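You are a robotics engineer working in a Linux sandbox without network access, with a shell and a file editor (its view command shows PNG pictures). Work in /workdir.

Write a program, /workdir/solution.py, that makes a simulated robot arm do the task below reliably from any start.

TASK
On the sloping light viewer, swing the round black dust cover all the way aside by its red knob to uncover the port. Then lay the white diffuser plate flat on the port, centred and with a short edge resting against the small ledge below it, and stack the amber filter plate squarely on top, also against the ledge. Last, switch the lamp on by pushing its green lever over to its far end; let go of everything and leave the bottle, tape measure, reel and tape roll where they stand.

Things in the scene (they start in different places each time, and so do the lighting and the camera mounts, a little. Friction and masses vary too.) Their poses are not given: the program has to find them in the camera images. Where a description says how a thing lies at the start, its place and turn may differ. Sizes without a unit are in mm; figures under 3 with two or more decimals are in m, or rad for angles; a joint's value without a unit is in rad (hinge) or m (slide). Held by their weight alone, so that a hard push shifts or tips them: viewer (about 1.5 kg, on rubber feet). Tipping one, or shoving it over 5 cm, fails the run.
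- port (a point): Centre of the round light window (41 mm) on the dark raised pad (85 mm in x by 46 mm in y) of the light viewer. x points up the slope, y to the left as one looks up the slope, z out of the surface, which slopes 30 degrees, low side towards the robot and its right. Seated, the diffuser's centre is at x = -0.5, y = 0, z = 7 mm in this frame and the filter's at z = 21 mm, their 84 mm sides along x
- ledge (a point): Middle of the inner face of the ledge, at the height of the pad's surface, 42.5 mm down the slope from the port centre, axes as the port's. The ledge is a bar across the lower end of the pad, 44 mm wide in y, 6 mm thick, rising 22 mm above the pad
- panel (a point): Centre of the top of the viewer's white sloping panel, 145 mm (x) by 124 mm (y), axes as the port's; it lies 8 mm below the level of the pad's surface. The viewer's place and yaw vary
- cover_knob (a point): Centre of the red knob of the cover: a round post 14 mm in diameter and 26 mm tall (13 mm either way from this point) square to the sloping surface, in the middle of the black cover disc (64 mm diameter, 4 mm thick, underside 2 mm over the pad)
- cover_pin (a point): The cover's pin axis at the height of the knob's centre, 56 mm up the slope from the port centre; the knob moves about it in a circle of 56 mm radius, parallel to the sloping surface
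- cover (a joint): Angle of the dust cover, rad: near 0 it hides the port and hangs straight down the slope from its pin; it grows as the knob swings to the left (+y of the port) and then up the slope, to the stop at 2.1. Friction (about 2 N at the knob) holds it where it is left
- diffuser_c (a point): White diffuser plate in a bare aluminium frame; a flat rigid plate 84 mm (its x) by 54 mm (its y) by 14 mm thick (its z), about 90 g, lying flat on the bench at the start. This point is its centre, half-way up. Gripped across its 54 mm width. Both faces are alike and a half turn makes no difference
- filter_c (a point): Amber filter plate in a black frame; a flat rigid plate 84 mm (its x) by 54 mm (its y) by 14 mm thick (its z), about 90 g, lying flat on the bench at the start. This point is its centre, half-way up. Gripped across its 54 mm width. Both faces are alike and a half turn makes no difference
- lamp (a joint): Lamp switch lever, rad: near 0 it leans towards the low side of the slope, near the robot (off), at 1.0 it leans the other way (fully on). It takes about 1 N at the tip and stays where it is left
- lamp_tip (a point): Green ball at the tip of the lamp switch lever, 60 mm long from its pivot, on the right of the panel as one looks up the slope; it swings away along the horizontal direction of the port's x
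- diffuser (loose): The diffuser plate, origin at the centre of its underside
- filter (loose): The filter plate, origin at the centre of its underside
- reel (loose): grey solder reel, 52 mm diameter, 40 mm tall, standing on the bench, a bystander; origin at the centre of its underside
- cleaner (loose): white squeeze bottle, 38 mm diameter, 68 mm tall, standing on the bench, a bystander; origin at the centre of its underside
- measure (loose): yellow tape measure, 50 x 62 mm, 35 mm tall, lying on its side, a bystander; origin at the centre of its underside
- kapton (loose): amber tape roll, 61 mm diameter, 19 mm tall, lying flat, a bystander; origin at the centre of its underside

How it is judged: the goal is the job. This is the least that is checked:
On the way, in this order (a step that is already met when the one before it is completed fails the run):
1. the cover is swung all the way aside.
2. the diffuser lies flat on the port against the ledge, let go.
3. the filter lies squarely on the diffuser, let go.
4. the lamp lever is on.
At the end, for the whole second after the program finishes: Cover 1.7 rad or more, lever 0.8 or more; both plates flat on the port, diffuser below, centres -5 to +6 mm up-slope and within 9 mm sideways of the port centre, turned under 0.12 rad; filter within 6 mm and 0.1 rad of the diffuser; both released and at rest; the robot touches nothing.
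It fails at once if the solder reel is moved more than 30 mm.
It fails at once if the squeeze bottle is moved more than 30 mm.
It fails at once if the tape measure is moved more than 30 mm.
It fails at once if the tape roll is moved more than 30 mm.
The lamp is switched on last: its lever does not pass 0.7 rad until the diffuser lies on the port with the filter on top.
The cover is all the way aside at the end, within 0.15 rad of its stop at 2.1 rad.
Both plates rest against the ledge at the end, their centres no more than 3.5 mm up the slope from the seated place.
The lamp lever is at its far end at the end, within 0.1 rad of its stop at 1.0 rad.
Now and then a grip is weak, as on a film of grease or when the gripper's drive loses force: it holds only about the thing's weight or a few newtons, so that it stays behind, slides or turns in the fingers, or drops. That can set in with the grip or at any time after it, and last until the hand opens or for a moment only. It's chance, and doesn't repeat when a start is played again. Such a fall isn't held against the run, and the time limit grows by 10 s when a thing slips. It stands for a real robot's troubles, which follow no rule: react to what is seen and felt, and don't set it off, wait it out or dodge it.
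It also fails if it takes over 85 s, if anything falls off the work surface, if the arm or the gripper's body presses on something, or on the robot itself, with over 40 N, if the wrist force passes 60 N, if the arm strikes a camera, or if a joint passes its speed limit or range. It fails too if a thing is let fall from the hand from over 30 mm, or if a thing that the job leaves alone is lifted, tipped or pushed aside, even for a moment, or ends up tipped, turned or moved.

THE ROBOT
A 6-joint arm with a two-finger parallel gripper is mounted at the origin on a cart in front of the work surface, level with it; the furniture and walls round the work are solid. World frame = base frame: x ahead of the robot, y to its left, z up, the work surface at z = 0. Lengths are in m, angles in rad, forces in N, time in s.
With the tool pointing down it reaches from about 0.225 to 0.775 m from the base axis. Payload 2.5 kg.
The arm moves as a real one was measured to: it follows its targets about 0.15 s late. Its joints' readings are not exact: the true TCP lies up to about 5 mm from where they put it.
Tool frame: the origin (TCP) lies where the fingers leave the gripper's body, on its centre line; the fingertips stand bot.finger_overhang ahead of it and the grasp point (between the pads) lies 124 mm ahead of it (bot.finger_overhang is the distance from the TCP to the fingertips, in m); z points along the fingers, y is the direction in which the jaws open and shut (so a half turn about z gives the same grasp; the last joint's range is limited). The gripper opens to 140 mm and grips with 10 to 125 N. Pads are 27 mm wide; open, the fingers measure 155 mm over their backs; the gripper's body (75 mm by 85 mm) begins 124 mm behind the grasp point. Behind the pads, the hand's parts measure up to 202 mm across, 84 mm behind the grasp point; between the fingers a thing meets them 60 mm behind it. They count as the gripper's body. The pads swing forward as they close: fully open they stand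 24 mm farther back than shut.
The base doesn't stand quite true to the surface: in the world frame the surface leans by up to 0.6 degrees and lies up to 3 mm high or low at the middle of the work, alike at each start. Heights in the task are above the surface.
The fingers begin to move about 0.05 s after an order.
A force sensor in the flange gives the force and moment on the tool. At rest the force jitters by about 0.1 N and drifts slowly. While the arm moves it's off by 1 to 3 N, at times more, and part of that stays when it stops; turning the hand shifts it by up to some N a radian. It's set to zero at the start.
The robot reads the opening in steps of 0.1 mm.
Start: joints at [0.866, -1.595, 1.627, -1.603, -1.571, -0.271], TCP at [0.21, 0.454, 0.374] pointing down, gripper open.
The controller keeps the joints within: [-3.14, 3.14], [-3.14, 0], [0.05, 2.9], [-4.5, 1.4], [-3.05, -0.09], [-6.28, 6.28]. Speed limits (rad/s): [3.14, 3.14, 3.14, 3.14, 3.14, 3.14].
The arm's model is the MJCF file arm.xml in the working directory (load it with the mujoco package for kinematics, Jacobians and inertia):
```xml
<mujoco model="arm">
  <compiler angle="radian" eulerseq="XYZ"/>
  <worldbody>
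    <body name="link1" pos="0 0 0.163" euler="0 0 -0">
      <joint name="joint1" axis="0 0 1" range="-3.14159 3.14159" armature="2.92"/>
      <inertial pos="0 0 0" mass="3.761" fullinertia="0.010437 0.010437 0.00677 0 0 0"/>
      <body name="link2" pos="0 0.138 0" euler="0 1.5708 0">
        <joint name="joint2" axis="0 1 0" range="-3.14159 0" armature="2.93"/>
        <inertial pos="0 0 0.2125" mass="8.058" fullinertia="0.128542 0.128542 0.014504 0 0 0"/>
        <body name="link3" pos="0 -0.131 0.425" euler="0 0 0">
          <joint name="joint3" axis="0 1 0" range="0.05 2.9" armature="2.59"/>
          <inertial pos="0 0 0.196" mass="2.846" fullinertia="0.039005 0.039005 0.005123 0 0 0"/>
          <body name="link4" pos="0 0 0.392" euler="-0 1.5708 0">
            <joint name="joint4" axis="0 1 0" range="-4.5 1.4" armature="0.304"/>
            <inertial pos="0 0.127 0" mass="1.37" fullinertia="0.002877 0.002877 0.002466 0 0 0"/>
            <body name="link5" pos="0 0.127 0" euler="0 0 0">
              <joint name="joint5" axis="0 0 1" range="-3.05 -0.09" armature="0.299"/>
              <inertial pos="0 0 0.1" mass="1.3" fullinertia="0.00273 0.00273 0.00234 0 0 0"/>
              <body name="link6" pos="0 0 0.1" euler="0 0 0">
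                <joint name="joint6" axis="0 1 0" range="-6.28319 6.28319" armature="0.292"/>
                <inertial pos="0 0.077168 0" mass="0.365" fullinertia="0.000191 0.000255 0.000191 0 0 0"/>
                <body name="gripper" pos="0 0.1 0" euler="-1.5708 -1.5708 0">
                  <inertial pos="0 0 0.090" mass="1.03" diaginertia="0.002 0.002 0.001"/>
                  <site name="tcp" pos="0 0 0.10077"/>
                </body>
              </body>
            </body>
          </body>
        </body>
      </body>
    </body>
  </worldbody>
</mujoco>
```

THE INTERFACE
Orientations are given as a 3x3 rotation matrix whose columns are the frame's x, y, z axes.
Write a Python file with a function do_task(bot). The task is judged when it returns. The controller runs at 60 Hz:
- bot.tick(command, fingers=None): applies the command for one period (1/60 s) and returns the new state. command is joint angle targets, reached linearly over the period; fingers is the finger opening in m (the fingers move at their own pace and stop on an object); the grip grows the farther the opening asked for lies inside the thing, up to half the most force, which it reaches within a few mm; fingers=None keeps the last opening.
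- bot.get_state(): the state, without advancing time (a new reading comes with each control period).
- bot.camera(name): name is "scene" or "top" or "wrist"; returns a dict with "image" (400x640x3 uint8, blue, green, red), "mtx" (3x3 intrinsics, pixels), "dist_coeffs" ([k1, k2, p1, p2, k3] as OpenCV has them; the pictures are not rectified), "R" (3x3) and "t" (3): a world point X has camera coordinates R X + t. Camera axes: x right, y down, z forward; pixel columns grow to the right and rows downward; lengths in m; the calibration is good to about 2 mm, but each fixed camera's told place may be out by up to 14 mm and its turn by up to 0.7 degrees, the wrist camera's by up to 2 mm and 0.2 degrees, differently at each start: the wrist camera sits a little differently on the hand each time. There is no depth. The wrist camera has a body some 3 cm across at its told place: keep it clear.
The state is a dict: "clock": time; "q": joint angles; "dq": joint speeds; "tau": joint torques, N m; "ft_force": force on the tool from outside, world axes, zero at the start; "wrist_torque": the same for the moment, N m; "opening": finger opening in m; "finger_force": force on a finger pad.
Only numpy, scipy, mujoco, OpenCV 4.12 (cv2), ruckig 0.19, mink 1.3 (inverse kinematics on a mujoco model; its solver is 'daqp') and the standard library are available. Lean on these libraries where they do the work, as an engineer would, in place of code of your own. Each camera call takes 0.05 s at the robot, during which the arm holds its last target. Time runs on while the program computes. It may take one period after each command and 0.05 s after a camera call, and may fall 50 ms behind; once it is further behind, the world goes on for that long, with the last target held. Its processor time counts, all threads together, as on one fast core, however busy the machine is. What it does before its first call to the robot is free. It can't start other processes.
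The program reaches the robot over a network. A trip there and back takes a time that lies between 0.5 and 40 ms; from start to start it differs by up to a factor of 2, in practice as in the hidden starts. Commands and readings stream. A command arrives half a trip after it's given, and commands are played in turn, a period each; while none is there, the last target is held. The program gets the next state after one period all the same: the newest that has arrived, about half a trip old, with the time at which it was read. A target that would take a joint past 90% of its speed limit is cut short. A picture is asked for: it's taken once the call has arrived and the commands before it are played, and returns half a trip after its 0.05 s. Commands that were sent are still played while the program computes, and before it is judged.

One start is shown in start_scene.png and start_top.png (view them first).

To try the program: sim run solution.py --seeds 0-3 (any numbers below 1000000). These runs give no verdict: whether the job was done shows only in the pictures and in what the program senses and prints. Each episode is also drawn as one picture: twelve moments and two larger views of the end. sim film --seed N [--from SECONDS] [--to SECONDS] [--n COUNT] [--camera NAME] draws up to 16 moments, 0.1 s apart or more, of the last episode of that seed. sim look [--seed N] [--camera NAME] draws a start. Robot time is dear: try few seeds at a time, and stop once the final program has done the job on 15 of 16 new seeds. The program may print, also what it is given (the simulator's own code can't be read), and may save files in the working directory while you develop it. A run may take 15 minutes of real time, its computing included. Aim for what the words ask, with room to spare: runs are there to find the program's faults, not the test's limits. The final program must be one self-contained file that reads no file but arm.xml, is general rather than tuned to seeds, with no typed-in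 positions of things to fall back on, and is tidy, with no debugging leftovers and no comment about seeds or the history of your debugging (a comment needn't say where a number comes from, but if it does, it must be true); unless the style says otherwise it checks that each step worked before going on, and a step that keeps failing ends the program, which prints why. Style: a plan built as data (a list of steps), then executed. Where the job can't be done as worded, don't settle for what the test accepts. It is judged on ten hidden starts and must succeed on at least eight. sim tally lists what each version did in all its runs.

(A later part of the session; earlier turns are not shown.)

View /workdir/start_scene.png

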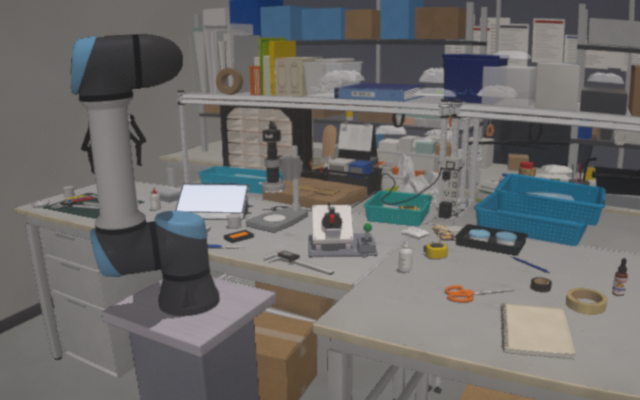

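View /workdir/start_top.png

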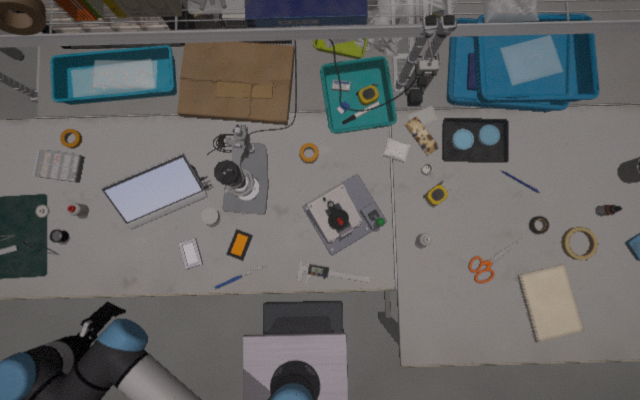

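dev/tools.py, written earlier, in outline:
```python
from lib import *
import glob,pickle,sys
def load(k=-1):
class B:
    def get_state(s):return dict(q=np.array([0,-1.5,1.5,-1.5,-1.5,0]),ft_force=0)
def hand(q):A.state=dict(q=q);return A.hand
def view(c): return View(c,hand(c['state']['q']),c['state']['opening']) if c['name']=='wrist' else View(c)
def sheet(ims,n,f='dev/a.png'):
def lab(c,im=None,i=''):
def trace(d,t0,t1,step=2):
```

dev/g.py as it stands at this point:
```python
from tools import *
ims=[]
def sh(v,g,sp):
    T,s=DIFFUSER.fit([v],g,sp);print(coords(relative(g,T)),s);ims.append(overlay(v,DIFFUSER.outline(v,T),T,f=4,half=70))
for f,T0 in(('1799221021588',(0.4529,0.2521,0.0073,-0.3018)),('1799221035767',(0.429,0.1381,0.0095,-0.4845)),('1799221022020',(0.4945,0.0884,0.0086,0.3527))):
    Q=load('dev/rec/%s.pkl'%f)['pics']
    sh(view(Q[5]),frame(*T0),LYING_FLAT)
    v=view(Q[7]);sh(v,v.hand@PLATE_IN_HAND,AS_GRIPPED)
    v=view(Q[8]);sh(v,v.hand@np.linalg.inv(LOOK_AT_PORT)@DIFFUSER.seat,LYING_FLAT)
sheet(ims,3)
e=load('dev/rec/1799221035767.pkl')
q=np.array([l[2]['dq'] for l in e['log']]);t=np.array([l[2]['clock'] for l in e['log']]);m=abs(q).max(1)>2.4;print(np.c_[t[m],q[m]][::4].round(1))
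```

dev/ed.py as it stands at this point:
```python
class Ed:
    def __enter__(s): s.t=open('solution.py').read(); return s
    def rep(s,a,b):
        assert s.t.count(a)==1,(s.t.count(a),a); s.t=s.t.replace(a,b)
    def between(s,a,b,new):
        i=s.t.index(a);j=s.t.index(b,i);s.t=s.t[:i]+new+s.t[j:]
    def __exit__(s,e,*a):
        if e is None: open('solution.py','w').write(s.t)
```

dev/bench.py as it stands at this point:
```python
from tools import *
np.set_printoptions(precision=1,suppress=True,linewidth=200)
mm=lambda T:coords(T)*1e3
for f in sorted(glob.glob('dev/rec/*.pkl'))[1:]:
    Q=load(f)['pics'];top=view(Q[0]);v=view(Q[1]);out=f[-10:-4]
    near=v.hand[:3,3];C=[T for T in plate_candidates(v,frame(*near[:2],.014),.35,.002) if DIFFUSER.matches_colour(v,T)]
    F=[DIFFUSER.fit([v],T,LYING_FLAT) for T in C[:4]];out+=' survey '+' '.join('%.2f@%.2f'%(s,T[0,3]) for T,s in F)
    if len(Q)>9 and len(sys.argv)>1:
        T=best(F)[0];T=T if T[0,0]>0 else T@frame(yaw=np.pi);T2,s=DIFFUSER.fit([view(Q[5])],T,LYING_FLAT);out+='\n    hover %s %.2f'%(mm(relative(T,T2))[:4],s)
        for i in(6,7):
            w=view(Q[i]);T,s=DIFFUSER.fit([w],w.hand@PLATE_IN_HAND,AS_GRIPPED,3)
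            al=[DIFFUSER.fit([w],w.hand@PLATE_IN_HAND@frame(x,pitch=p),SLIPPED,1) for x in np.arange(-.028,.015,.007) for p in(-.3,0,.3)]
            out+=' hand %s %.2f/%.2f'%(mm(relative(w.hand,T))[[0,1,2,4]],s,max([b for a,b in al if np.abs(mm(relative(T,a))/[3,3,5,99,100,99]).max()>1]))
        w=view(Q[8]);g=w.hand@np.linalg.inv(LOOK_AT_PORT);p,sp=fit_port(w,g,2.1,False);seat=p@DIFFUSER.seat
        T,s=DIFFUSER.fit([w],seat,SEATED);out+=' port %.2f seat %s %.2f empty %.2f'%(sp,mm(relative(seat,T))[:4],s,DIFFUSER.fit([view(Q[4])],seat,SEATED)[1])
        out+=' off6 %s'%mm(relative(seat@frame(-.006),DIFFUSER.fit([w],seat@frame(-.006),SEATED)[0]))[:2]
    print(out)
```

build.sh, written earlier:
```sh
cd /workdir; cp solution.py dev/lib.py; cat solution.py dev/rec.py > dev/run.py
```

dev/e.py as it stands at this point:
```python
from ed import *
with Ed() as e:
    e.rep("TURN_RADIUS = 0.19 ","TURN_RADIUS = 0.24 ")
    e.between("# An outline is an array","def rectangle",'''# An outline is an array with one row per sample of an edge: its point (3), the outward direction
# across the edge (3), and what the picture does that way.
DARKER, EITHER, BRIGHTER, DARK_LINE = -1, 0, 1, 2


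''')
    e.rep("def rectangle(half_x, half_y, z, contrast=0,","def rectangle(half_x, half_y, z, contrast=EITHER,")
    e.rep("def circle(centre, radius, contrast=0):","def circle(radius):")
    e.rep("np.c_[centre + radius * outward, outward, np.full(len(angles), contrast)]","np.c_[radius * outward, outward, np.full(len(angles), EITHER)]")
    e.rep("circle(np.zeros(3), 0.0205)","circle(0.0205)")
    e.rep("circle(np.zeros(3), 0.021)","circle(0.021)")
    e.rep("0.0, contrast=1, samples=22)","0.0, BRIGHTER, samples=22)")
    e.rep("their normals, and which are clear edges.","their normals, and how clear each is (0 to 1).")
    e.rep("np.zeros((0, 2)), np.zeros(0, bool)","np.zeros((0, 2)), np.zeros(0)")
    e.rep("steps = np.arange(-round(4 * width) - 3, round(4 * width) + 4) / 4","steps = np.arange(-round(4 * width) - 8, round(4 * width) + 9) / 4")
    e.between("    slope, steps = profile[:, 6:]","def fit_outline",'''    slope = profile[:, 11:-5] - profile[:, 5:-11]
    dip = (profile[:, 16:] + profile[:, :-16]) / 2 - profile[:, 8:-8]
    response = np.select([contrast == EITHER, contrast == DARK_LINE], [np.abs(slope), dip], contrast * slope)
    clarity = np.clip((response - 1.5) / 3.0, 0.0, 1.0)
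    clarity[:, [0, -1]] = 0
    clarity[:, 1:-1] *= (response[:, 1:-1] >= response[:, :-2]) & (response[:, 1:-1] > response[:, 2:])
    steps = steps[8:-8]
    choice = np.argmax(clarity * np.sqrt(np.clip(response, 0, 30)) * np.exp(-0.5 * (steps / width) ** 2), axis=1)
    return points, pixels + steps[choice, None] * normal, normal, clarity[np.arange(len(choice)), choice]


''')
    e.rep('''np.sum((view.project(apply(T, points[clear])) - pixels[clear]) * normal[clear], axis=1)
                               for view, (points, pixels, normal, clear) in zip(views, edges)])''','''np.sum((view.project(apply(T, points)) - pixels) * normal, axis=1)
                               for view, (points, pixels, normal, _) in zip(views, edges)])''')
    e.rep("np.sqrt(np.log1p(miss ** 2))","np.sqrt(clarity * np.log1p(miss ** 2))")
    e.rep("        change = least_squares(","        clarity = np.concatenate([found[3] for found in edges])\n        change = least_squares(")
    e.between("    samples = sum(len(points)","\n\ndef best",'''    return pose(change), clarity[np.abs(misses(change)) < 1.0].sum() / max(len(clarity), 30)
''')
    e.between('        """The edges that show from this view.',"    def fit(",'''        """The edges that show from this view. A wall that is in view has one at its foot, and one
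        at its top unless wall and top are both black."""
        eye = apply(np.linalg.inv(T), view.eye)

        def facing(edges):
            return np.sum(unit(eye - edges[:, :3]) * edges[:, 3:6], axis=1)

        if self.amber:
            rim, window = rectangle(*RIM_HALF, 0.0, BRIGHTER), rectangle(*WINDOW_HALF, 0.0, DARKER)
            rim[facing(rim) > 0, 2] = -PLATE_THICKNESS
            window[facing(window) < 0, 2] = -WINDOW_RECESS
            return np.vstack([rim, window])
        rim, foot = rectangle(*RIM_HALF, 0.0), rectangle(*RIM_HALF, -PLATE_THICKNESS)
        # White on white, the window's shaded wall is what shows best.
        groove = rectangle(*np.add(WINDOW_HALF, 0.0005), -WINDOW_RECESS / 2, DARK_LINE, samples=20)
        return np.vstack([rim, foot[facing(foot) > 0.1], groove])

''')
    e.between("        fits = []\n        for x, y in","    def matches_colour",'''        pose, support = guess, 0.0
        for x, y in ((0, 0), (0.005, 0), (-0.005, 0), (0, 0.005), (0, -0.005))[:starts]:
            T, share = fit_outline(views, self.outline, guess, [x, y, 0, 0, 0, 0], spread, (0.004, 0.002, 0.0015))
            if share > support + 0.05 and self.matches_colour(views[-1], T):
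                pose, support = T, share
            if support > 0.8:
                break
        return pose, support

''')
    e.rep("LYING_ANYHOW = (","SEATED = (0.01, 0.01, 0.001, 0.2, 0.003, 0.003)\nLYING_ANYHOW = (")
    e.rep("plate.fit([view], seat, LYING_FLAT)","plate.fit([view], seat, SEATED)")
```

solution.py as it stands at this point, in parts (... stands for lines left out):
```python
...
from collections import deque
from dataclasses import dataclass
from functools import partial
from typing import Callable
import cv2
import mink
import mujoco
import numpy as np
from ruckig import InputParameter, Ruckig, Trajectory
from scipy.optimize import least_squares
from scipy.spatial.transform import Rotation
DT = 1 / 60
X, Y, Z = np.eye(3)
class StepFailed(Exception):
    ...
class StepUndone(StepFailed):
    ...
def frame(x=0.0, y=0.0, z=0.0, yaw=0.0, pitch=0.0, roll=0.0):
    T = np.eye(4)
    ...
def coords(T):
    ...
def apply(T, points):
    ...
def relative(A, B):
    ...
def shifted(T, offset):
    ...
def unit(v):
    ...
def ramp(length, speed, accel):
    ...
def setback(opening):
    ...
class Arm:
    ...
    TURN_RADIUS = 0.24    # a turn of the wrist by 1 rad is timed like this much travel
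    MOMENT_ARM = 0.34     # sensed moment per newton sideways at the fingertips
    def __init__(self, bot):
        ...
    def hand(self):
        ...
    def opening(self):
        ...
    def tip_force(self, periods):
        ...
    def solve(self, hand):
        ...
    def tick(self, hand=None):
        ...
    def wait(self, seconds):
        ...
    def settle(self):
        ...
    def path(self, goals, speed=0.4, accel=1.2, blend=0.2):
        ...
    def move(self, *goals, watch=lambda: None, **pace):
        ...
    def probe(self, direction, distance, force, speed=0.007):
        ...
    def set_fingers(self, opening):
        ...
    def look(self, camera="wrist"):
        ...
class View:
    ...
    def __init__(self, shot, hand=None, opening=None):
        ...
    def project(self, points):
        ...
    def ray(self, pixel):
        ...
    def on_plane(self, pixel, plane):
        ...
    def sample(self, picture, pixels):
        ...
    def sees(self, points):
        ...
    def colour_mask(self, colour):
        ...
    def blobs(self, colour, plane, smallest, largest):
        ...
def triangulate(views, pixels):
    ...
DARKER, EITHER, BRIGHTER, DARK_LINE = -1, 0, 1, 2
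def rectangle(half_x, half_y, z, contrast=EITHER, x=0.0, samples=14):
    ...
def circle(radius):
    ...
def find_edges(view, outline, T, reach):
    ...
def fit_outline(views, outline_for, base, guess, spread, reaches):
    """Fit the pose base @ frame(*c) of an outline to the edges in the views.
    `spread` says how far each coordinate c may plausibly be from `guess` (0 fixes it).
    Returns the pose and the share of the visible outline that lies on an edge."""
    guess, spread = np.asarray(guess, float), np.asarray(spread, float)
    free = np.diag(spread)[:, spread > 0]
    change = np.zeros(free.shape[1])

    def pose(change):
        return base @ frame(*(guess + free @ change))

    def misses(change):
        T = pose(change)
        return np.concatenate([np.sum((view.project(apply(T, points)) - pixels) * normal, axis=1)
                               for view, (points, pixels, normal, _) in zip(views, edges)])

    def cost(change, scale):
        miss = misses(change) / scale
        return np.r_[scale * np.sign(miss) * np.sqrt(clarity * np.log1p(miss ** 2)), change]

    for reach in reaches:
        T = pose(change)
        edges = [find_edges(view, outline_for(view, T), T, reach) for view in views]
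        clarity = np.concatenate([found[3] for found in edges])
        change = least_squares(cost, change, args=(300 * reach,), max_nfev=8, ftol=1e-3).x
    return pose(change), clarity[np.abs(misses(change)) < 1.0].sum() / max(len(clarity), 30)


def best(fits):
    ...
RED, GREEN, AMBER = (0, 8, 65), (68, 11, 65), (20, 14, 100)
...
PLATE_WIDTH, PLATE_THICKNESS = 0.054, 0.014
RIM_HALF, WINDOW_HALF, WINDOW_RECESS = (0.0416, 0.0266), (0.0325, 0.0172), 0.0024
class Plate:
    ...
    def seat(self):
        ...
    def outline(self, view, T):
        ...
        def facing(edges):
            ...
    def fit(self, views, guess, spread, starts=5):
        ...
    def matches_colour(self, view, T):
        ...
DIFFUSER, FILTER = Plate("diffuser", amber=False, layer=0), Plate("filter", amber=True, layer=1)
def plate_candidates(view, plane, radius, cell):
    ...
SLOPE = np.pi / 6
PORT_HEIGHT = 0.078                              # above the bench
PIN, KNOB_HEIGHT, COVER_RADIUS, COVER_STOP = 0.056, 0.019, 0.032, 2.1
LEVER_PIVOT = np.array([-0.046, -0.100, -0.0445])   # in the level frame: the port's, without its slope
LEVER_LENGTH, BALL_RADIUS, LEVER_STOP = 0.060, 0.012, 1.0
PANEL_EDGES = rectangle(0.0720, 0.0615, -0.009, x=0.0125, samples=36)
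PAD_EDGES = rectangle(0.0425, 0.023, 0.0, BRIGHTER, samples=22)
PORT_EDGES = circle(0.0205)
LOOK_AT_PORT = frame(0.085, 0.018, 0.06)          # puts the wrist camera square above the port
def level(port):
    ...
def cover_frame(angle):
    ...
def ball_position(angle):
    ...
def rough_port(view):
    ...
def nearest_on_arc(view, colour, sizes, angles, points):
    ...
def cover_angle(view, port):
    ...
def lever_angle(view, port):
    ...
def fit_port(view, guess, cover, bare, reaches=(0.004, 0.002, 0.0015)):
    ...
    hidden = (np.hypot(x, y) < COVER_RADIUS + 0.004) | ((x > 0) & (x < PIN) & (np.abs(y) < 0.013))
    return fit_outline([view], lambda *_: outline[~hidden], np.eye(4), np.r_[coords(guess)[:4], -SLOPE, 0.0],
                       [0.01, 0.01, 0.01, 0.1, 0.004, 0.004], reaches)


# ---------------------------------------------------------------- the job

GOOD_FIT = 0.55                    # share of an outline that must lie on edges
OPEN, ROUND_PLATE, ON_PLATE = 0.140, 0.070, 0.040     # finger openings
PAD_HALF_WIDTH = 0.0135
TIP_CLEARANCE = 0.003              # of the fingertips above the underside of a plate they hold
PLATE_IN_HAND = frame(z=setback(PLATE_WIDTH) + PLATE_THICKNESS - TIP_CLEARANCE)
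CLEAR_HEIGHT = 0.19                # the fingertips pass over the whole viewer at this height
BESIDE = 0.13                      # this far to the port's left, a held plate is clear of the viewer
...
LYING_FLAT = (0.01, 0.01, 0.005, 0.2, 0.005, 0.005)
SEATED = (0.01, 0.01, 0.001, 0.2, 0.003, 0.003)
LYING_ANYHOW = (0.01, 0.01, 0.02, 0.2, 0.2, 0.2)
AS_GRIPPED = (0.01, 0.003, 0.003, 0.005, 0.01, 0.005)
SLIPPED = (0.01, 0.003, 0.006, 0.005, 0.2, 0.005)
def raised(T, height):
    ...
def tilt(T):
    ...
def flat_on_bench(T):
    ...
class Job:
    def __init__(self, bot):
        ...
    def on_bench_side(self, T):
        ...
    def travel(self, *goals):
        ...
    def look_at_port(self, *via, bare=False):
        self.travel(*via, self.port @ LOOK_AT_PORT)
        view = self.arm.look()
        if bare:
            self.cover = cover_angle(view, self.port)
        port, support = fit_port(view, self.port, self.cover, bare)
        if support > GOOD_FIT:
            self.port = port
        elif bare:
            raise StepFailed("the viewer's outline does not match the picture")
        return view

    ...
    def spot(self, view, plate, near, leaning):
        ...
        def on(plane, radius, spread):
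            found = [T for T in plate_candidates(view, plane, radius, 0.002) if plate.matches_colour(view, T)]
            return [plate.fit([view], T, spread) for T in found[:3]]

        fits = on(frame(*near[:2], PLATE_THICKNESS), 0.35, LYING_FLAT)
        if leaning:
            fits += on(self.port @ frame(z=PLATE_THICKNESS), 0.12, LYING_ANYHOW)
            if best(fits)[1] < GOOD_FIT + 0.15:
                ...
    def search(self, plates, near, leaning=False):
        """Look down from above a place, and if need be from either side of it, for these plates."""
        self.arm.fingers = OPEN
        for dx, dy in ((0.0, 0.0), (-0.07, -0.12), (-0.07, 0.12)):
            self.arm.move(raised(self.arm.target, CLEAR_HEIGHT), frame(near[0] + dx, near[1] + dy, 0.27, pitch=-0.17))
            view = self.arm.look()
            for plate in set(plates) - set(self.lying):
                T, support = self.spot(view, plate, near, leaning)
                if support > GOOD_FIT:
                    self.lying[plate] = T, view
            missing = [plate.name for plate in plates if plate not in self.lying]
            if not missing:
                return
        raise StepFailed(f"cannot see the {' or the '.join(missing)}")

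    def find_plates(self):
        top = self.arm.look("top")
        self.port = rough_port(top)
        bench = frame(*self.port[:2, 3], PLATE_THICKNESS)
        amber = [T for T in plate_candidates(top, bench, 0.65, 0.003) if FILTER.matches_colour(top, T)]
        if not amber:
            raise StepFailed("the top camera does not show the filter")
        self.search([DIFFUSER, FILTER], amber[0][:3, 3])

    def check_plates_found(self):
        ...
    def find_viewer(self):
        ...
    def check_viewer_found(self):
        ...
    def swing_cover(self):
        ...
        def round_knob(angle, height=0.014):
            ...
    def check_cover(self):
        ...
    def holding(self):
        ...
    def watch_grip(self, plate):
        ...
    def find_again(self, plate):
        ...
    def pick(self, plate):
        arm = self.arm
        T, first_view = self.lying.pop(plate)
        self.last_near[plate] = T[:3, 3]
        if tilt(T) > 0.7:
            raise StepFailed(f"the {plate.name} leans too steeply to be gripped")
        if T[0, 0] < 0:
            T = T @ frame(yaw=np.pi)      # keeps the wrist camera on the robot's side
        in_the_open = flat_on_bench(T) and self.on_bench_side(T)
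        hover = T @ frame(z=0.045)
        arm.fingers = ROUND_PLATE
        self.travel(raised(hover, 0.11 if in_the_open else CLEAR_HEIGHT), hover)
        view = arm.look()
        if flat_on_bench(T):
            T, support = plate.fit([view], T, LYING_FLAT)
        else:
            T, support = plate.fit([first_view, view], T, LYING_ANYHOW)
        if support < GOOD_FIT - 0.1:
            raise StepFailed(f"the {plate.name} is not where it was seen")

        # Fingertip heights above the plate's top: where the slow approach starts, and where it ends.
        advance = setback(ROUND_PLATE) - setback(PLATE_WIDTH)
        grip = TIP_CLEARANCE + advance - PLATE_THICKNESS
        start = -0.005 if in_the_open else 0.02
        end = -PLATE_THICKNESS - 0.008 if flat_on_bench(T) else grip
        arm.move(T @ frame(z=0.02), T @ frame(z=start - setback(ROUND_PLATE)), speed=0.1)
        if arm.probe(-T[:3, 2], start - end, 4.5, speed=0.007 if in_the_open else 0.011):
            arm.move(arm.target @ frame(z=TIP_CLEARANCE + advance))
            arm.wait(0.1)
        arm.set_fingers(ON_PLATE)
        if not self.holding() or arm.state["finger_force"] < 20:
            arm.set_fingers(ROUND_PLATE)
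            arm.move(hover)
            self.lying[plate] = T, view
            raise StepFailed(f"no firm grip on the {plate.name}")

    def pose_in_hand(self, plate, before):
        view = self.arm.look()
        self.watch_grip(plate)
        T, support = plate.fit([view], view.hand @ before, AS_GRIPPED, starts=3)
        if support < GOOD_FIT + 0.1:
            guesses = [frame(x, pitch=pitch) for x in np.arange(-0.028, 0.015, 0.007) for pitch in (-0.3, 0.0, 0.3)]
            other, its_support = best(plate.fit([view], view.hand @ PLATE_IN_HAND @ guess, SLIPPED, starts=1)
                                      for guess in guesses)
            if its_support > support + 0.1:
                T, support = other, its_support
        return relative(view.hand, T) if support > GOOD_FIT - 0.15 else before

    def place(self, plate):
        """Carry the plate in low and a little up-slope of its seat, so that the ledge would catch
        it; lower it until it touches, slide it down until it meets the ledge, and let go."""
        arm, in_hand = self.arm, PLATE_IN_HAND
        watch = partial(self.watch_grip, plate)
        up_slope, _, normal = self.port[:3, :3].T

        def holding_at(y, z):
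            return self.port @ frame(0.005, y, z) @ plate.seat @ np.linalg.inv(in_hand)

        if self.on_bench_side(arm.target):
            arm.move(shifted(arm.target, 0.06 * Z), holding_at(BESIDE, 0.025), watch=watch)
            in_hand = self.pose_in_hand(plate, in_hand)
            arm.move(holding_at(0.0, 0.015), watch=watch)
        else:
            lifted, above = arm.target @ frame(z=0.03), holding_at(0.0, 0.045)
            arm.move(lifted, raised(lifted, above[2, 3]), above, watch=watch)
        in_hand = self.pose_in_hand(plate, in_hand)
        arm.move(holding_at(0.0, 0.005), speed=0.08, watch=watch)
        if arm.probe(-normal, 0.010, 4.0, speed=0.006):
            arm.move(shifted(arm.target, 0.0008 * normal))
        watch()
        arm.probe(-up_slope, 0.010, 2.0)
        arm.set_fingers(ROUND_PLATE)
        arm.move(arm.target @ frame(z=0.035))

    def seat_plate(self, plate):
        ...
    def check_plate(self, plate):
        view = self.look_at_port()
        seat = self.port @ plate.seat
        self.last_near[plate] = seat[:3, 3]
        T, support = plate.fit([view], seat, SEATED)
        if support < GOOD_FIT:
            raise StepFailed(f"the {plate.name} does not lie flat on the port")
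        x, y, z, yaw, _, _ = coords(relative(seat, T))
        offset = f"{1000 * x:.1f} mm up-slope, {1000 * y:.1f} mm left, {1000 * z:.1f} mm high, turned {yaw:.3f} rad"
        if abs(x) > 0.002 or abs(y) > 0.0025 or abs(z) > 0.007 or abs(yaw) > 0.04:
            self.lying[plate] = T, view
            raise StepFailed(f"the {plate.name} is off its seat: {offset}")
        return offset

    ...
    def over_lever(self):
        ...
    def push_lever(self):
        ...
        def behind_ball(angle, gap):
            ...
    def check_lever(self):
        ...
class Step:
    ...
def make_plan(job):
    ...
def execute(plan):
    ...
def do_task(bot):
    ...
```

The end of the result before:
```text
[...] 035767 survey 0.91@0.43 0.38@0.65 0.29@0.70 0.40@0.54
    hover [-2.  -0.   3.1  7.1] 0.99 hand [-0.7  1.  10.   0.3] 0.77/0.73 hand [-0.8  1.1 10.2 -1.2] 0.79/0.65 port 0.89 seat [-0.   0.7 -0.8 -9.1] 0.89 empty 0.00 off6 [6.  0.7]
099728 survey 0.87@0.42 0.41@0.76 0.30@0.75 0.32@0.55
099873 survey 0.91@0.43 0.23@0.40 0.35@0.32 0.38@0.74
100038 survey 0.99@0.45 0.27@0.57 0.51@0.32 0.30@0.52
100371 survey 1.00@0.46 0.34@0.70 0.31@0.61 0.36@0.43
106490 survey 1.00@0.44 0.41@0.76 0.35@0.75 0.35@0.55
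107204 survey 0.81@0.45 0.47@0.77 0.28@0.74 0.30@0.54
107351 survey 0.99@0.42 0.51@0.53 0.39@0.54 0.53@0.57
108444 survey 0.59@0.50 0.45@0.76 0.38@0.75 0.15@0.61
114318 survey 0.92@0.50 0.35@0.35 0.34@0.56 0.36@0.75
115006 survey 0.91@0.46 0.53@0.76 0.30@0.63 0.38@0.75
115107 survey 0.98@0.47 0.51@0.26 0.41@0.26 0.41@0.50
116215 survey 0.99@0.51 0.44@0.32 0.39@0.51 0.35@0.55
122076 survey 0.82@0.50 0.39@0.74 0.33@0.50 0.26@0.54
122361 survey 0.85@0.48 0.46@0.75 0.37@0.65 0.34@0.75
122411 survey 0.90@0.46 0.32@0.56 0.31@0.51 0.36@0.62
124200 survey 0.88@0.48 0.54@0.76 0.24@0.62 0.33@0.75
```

```bash
cd /workdir; cat > dev/g.py <<'E'
from tools import *
np.set_printoptions(precision=0,suppress=True,linewidth=200)
ims=[];j=Job(B())
for f in sorted(glob.glob('dev/rec/*.pkl'))[1:]:
    Q=load(f)['pics'];top=view(Q[0]);v=view(Q[1]);j.port=rough_port(top);o=f[-10:-4]+' %s'%(coords(j.port)[[0,1,3]]*1e3)
    for pl in(DIFFUSER,FILTER):
        T,s=j.spot(v,pl,v.hand[:3,3],False);T=T if T[0,0]>0 else T@frame(yaw=np.pi)
        o+='  %s rel %s'%(coords(T)[[0,1,3]]*1e3,coords(relative(level(j.port),T))[[0,1,3]]*1e3)
        if pl is DIFFUSER and s<.83:ims.append(overlay(v,pl.outline(v,T),T,f=4,half=70))
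    print(o)
sheet(ims,2)
E
python dev/g.py
```

View /workdir/dev/a.png

```text
841728 [544. -89. 869.]  [ 482.  269. -212.] rel [  233.   279. -1080.]  [480.  59.  62.] rel [  72.  144. -806.]
884447 [ 499. -137.  539.]  [423. 314. 186.] rel [ 166.  427. -353.]  [ 488.  112. -588.] rel [  118.   220. -1127.]
885753 [ 556. -183.  514.]  [ 418.  342. -325.] rel [ 138.  525. -839.]  [ 447.  125. -454.] rel [  57.  322. -968.]
021588 [ 533. -156.  531.]  [ 455.  252. -301.] rel [ 140.  391. -831.]  [ 497.   62. -129.] rel [  79.  206. -659.]
022020 [ 545. -118.  653.]  [494.  88. 352.] rel [  85.  194. -300.]  [449. 249. 349.] rel [ 147.  350. -304.]
023772 [ 482. -168.  726.]  [ 476.  229. -294.] rel [  259.   301. -1020.]  [458. 125. 173.] rel [ 177.  235. -553.]
035767 [520. -77. 608.]  [ 431.  137. -490.] rel [   49.   227. -1098.]  [ 385.  346. -189.] rel [ 131.  425. -797.]
099728 [ 539. -123.  767.]  [415.  92. 365.] rel [  60.  241. -402.]  [ 426.  323. -399.] rel [  228.   400. -1166.]
099873 [506. -85. 800.]  [425. 157. 100.] rel [ 117.  226. -700.]  [ 406.  256. -307.] rel [  175.   309. -1107.]
100038 [ 534. -176.  560.]  [451. 345. 487.] rel [206. 485. -73.]  [ 441.   41. -270.] rel [  37.  233. -830.]
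100371 [528. -72. 607.]  [456. 324. 438.] rel [ 166.  367. -169.]  [ 461.   76. -386.] rel [  30.  160. -993.]
106490 [ 492. -117.  521.]  [ 440.  186. -197.] rel [ 105.  289. -718.]  [463. 334. -42.] rel [ 199.  406. -562.]
107204 [ 527. -115.  642.]  [450. 120.  10.] rel [  79.  233. -632.]  [432. 335. 465.] rel [ 193.  417. -177.]
107351 [553. -76. 587.]  [ 416.  315. -356.] rel [ 102.  402. -942.]  [476.  95.  58.] rel [  30.  185. -528.]
108444 [ 501. -207.  836.]  [505. 140. 108.] rel [ 261.  230. -728.]  [ 453.  261. -443.] rel [  316.   349. -1279.]
114318 [ 538. -125.  546.]  [ 501.  122. -251.] rel [  97.  230. -797.]  [410. 262. 375.] rel [  91.  397. -171.]
115006 [ 463. -207.  659.]  [460.  99. 148.] rel [ 185.  244. -511.]  [429. 274. 158.] rel [ 268.  402. -501.]
115107 [ 498. -230.  626.]  [466. 313. 261.] rel [ 292.  459. -366.]  [413. 102. 320.] rel [ 125.  319. -306.]
116215 [567. -73. 547.]  [ 511.   67. -222.] rel [  25.  149. -769.]  [397. 253. 329.] rel [  25.  367. -218.]
122076 [562. -73. 563.]  [496. 131. -94.] rel [  53.  208. -656.]  [ 452.  283. -212.] rel [  97.  360. -774.]
122361 [ 519. -124.  559.]  [ 482.  112. -648.] rel [   94.   219. -1207.]  [425. 345. 366.] rel [ 169.  447. -193.]
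122411 [ 484. -134.  681.]  [459.  50. 530.] rel [  96.  159. -151.]  [ 400.  273. -144.] rel [ 191.  369. -825.]
124200 [ 529. -171.  757.]  [477.  80. 385.] rel [ 135.  218. -371.]  [ 423.  286. -578.] rel [  237.   406. -1335.]
```

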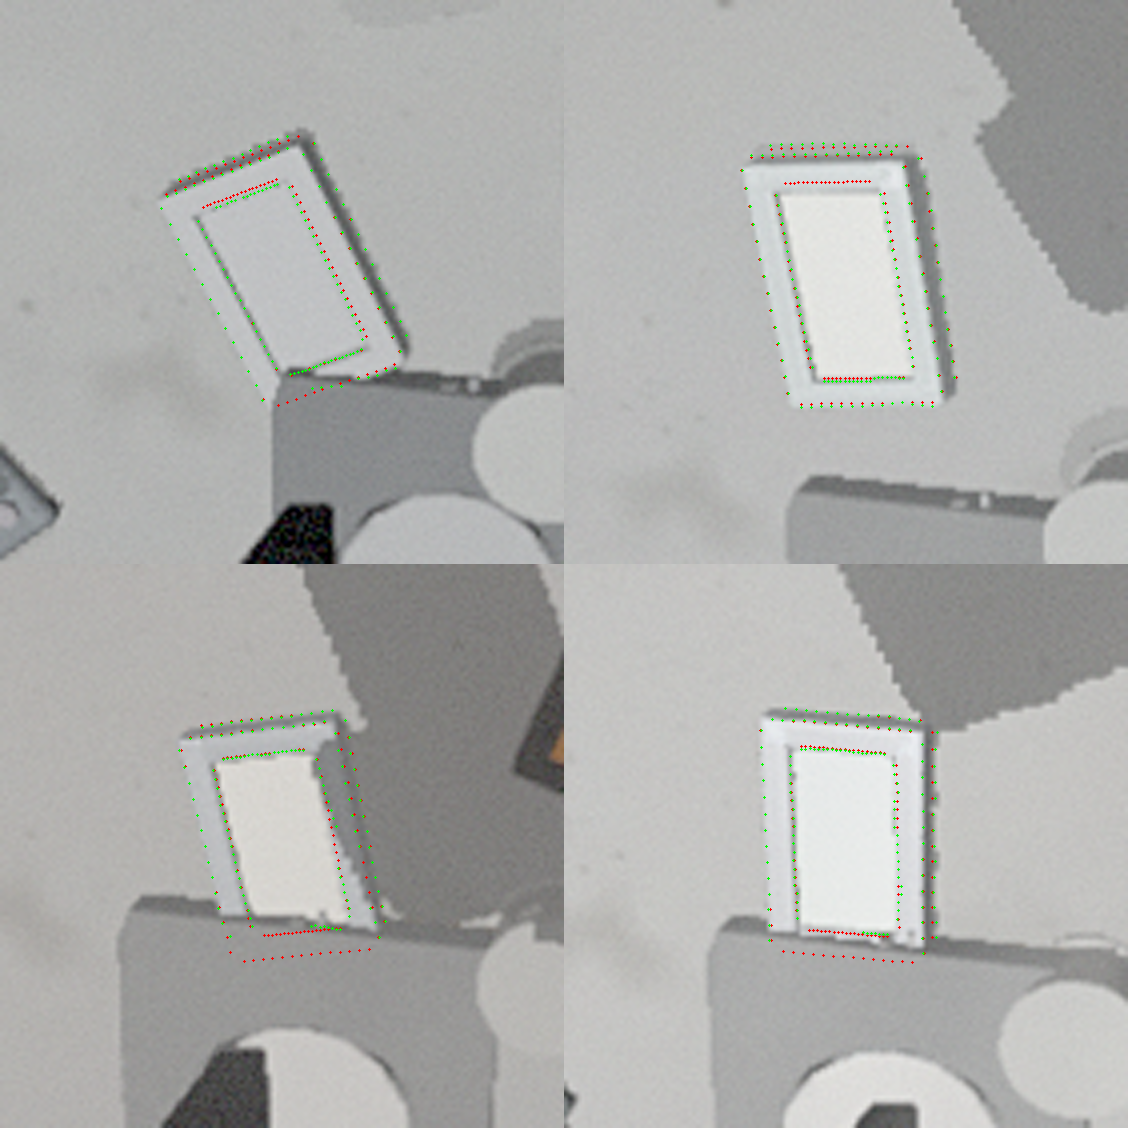

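```bash
cd /workdir; cat > dev/g.py <<'E'
import tools,lib
from tools import *
src=open('solution.py').read()
for name,expr in(('box','clarity[np.abs(misses(change)) < 1.0].sum()'),('g.7','clarity @ np.exp(-(misses(change)/0.7)**2)'),('g1','clarity @ np.exp(-(misses(change)/0.9)**4)')):
    ns={'__name__':'lib'};exec(src.replace('clarity[np.abs(misses(change)) < 1.0].sum()',expr),ns);tr=[];fa=[];D=ns['DIFFUSER']
    for f in sorted(glob.glob('dev/rec/*.pkl'))[1:]:
        Q=load(f)['pics'];v=view(Q[1]);near=v.hand[:3,3]
        C=[T for T in plate_candidates(v,frame(*near[:2],.014),.35,.002) if D.matches_colour(v,T)]
        F=[D.fit([v],T,LYING_FLAT) for T in C[:4]];tr.append(F[0][1]);fa+=[(round(float(s),2),*T[:2,3].round(2).tolist()) for T,s in F[1:] if np.hypot(*T[:2,3])<.72]
    print(name,np.sort(tr).round(2),sorted(fa)[-6:])
E
python dev/g.py
```

```text
box [0.59 0.79 0.81 0.82 0.85 0.87 0.88 0.9  0.91 0.91 0.91 0.91 0.92 0.93 0.94 0.98 0.99 0.99 0.99 0.99 0.99 1.   1.  ] [(0.46, 0.64, 0.31), (0.51, 0.26, -0.17), (0.51, 0.32, -0.06), (0.51, 0.53, -0.16), (0.53, 0.57, -0.23), (0.53, 0.63, 0.31)]
g.7 [0.54 0.61 0.67 0.67 0.71 0.72 0.73 0.76 0.78 0.79 0.79 0.8  0.82 0.83 0.85 0.86 0.86 0.88 0.88 0.88 0.89 0.89 0.9 ] [(0.37, 0.35, -0.04), (0.37, 0.64, 0.31), (0.39, 0.53, -0.16), (0.4, 0.32, -0.06), (0.41, 0.63, 0.31), (0.42, 0.26, -0.17)]
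g1 [0.58 0.72 0.77 0.82 0.84 0.84 0.84 0.86 0.87 0.87 0.89 0.89 0.9  0.92 0.95 0.96 0.96 0.96 0.96 0.97 0.97 0.98 0.98] [(0.42, 0.35, -0.04), (0.42, 0.64, 0.31), (0.47, 0.26, -0.17), (0.47, 0.32, -0.06), (0.47, 0.53, -0.16), (0.47, 0.63, 0.31)]
```

```bash
cd /workdir; cat > dev/e.py <<'E'
from ed import *
with Ed() as e:
    e.rep("clarity[np.abs(misses(change)) < 1.0].sum() / max","clarity @ np.exp(-(misses(change) / 0.9) ** 4) / max")
    e.rep("GOOD_FIT = 0.55                    # share of an outline that must lie on edges","FAIR_FIT, GOOD_FIT = 0.48, 0.65    # shares of an outline that lie on edges in the picture\nREACH = 0.72")
    e.rep('''        if support > GOOD_FIT:
            self.port = port
''','''        if support > (FAIR_FIT if bare else GOOD_FIT):
            self.port = port
''')
    e.rep('''            found = [T for T in plate_candidates(view, plane, radius, 0.002) if plate.matches_colour(view, T)]
''','''            found = [T for T in plate_candidates(view, plane, radius, 0.002)
                     if np.hypot(*T[:2, 3]) < REACH and plate.matches_colour(view, T)]
''')
    e.rep("best(fits)[1] < GOOD_FIT + 0.15:","best(fits)[1] < GOOD_FIT + 0.1:")
    e.between("        self.arm.fingers = OPEN\n","    def find_plates",'''        self.arm.fingers = OPEN
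        sightings = {plate: (None, 0.0, None) for plate in plates}
        for dx, dy in ((0.0, 0.0), (-0.07, -0.12), (-0.07, 0.12)):
            unsure = [plate for plate in plates if sightings[plate][1] < GOOD_FIT]
            if not unsure:
                break
            self.arm.move(raised(self.arm.target, CLEAR_HEIGHT), frame(near[0] + dx, near[1] + dy, 0.27, pitch=-0.17))
            view = self.arm.look()
            for plate in unsure:
                sightings[plate] = best([sightings[plate], (*self.spot(view, plate, near, leaning), view)])
        for plate, (T, support, view) in sightings.items():
            if support < FAIR_FIT:
                raise StepFailed(f"cannot see the {plate.name}")
            self.lying[plate] = T, view

''')
    e.rep("        if support < GOOD_FIT - 0.1:\n","        if support < FAIR_FIT - 0.05:\n")
    e.rep("start = -0.005 if in_the_open","start = -0.004 if in_the_open")
    e.rep("        if support < GOOD_FIT + 0.1:\n            guesses","        if support < GOOD_FIT + 0.05:\n            guesses")
    e.rep("if support > GOOD_FIT - 0.15 else before","if support > FAIR_FIT else before")
    e.rep('''        if support < GOOD_FIT:
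            raise StepFailed(f"the {plate.name} does not lie flat''','''        if support < FAIR_FIT + 0.05:
            raise StepFailed(f"the {plate.name} does not lie flat''')
    e.rep('''            lifted, above = arm.target @ frame(z=0.03), holding_at(0.0, 0.045)
            arm.move(lifted, raised(lifted, above[2, 3]), above, watch=watch)
''','''            lifted, above = arm.target @ frame(z=0.025), holding_at(0.0, 0.025)
            far = np.linalg.norm(lifted[:3, 3] - above[:3, 3]) > 0.03
            over_the_top = [raised(lifted, CLEAR_HEIGHT - 0.02), raised(above, CLEAR_HEIGHT - 0.02)] if far else []
            arm.move(lifted, *over_the_top, above, watch=watch)
''')
E
python dev/e.py; sh dev/build.sh; python dev/bench.py 1 | grep hover
cat > dev/inject.py <<'E'

# development only: open the fingers briefly at given times after a grip, to exercise recovery
_tick=Rec.tick; _st=dict(t0=None,plate=None)
_pick=Job.pick
def pick(self,plate):
    _pick(self,plate); _st['t0']=self.arm.state['clock']; _st['plate']=plate.name
Job.pick=pick
def tick(s,q,f=None):
    if _st['t0'] is not None and _st['plate'] in INJ and f==ON_PLATE:
        at,dur,op=INJ[_st['plate']];dt=s.log[-1][2]['clock']-_st['t0']
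        if dt>at+dur or (dt>at and s.log[-1][2]['opening']<.046): INJ.pop(_st['plate']);print('INJECTED')
        elif dt>at: f=op
    return _tick(s,q,f)
Rec.tick=tick
E
inj(){ (cat dev/run.py dev/inject.py; echo "INJ=$2") > dev/inj$1.py; sim run dev/inj$1.py --seeds $1 | grep -v "   port"; }
inj 14 "{'diffuser':(1.3,.2,.058),'filter':(3.45,.25,.058)}"; inj 1 "{'diffuser':(3.5,.25,.058),'filter':(2.2,.07,.056)}"
```

```text
    hover [-2.2  1.   3.2  0.3] 0.86 hand [-0.3  1.1 10.8  1.9] 0.73/0.57 hand [-0.5  1.  11.3  3.8] 0.73/0.63 port 0.80 seat [ -0.1  -1.   -0.5 -11. ] 0.76 empty 0.30 off6 [ 5.9 -1. ]
    hover [-2.2 -3.5  4.4 -1.2] 0.93 hand [-0.4  0.7 10.7  2.4] 0.71/0.67 hand [-0.3  0.7 10.2  6.2] 0.75/0.60 port 0.82 seat [ 0.2 -0.9 -0.8 -5.3] 0.79 empty 0.30 off6 [ 6.3 -0.8]
    hover [-1.9 -0.9  2.6 -5.9] 0.84 hand [-0.4  0.6  8.4  3. ] 0.75/0.64 hand [-0.4  0.5  8.6  4.5] 0.75/0.63 port 0.89 seat [-0.1 -1.5 -0.9 -9.6] 0.81 empty 0.31 off6 [ 5.9 -1.5]
    hover [-0.6  0.3 -3.2  0.6] 0.86 hand [-1.6  0.9 11.1  0.6] 0.77/0.68 hand [-1.6  1.  11.6 -1. ] 0.74/0.68 port 0.84 seat [-0.   0.4 -0.8 -0.5] 0.81 empty 0.28 off6 [6.  0.4]
    hover [-2.   0.9 -0.5  7.1] 0.78 hand [-0.6  0.5 11.1  1.3] 0.78/0.65 hand [-0.8  0.5 10.9  6.5] 0.87/0.62 port 0.82 seat [ 0.1 -0.9 -0.  -6.9] 0.70 empty 0.36 off6 [ 6.  -0.8]
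    hover [-2.  -0.   3.1  7.1] 0.94 hand [-0.7  1.  10.   0.3] 0.71/0.70 hand [-0.8  1.1 10.2 -1.2] 0.71/0.63 port 0.83 seat [-0.   0.7 -0.8 -9.1] 0.74 empty 0.00 off6 [6.  0.7]
seed 14: stopped at 32.11 s: the force at the wrist passed 60 N (32.11 s, 1.77 s of it while the program computed)
  peaks (forces smoothed over 0.04 s; joint_speed as a share of its limit): {'wrist_N': 60.09, 'joint_speed': 0.8}
  printed:
      2.6    fit diffuser [ 0.5052  0.1402  0.0148  0.1252 -0.      0.    ] 0.61
      2.6    fit filter [ 0.4534  0.2612  0.0122 -0.4449  0.0005 -0.0003] 1.00
      4.3    fit diffuser [0.501  0.1377 0.0148 0.1026 0.0002 0.0003] 0.56
      6.1    fit diffuser [ 0.5045  0.1416  0.0149  0.1216 -0.0006 -0.0001] 0.99
      6.1    fit diffuser [ 0.2467  0.0106  0.0121 -0.0012 -0.0004 -0.0005] 0.54
      6.1    fit diffuser [ 0.6543  0.2349  0.0143 -1.4368 -0.0002 -0.    ] 0.50
      6.1 find the plates: done, diffuser at 0.505, 0.142, filter at 0.453, 0.261
     10.3 find the viewer: done, port at 0.503, -0.223, yaw 0.80
     15.9    probe True 5.1 of 10.0
     18.8 swing the cover aside: done, at 2.11 rad
     21.4    fit diffuser [ 0.5048  0.1391  0.0104  0.1228 -0.0002 -0.0002] 0.68
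     24.0    probe True 7.3 of 18.0
     26.1 INJECTED
     26.6 seat the diffuser: the diffuser slipped out of the fingers
     28.6    fit diffuser [ 0.4152 -0.1485  0.0085  1.2361  0.0006  0.0002] 0.95
     28.6    fit diffuser [ 0.2614 -0.2857  0.0127 -1.5762  0.0002  0.0001] 0.55
     28.6    fit diffuser [ 0.4415 -0.2012  0.1091  0.8174 -0.5916 -0.2232] 0.43
     31.1    fit diffuser [ 0.4122 -0.1463  0.0114  1.2305  0.0013  0.0003] 0.76
    dev/rec/1799221330582.pkl
seed 14 drawn, picture: /workdir/pics/film_27_14.png
1 run
seed 1: ran (57.1 s, 1.72 s of it while the program computed)
  peaks (forces smoothed over 0.04 s; joint_speed as a share of its limit): {'wrist_N': 59.98, 'joint_speed': 0.78}
  printed:
      2.9    fit diffuser [ 0.4818  0.2688  0.0092 -0.211   0.0001  0.    ] 0.96
      2.9    fit filter [ 0.4805  0.0586  0.0149  0.0616  0.0009 -0.0001] 0.91
      2.9 find the plates: done, diffuser at 0.482, 0.269, filter at 0.481, 0.059
      6.6 find the viewer: done, port at 0.565, -0.118, yaw 0.83
     12.0    probe True 4.1 of 10.0
     14.8 swing the cover aside: done, at 2.11 rad
     17.7    fit diffuser [ 0.4798  0.2697  0.0093 -0.2098 -0.0002 -0.0004] 0.86
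     20.2    probe True 7.5 of 18.0
     23.1    fit diffuser [-0.0004 -0.0009  0.0099  0.0021  0.0033 -0.0002] 0.78
     24.3    fit diffuser [-0.0006 -0.001   0.0101  0.0039  0.0023 -0.    ] 0.85
     24.6 INJECTED
     25.6    probe True -2.7 of 10.0
     26.8    probe True -0.1 of 10.0
     28.5    fit diffuser [ 0.5625 -0.1248  0.0896  0.8351 -0.523  -0.0017] 0.54
     28.5 seat the diffuser: the diffuser is off its seat: 0.5 mm up-slope, -2.8 mm left, -0.8 mm high, turned 0.002 rad
     30.0    fit diffuser [ 0.5632 -0.125   0.0898  0.8453 -0.4834  0.0633] 0.45
     33.3    probe True 21.5 of 28.8
     34.8 seat the diffuser: no firm grip on the diffuser
     36.0    fit diffuser [ 0.5621 -0.1214  0.0878  0.8509 -0.5246  0.004 ] 0.54
     39.2    probe True 19.6 of 28.8
     40.7 seat the diffuser: no firm grip on the diffuser
     42.0    fit diffuser [ 0.5611 -0.1171  0.0845  0.8255 -0.5928 -0.0503] 0.56
     46.1    probe True 28.9 of 28.8
     46.8 seat the diffuser: the diffuser slipped out of the fingers
     48.8    fit diffuser [ 0.5842 -0.1219  0.0149  0.7527 -0.0008 -0.0007] 0.51
     48.8    fit diffuser [ 0.5666 -0.1237  0.0859  0.8318 -0.5092 -0.0745] 0.85
     48.8    fit diffuser [ 0.5843 -0.1679  0.1043  0.9001 -0.6641 -0.0302] 0.46
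     48.8    fit diffuser [ 0.5507 -0.1986  0.0472 -0.7179 -0.3489  0.5517] 0.44
     51.1    fit diffuser [ 0.5638 -0.1224  0.0908  0.8413 -0.5001 -0.0896] 0.63
     55.1    probe False 28.8 of 28.8
     55.7 seat the diffuser: the diffuser slipped out of the fingers
     55.7 Stopping: could not seat the diffuser in 5 tries.
    dev/rec/1799221394101.pkl
seed 1 drawn, picture: /workdir/pics/film_28_1.png
1 run
```

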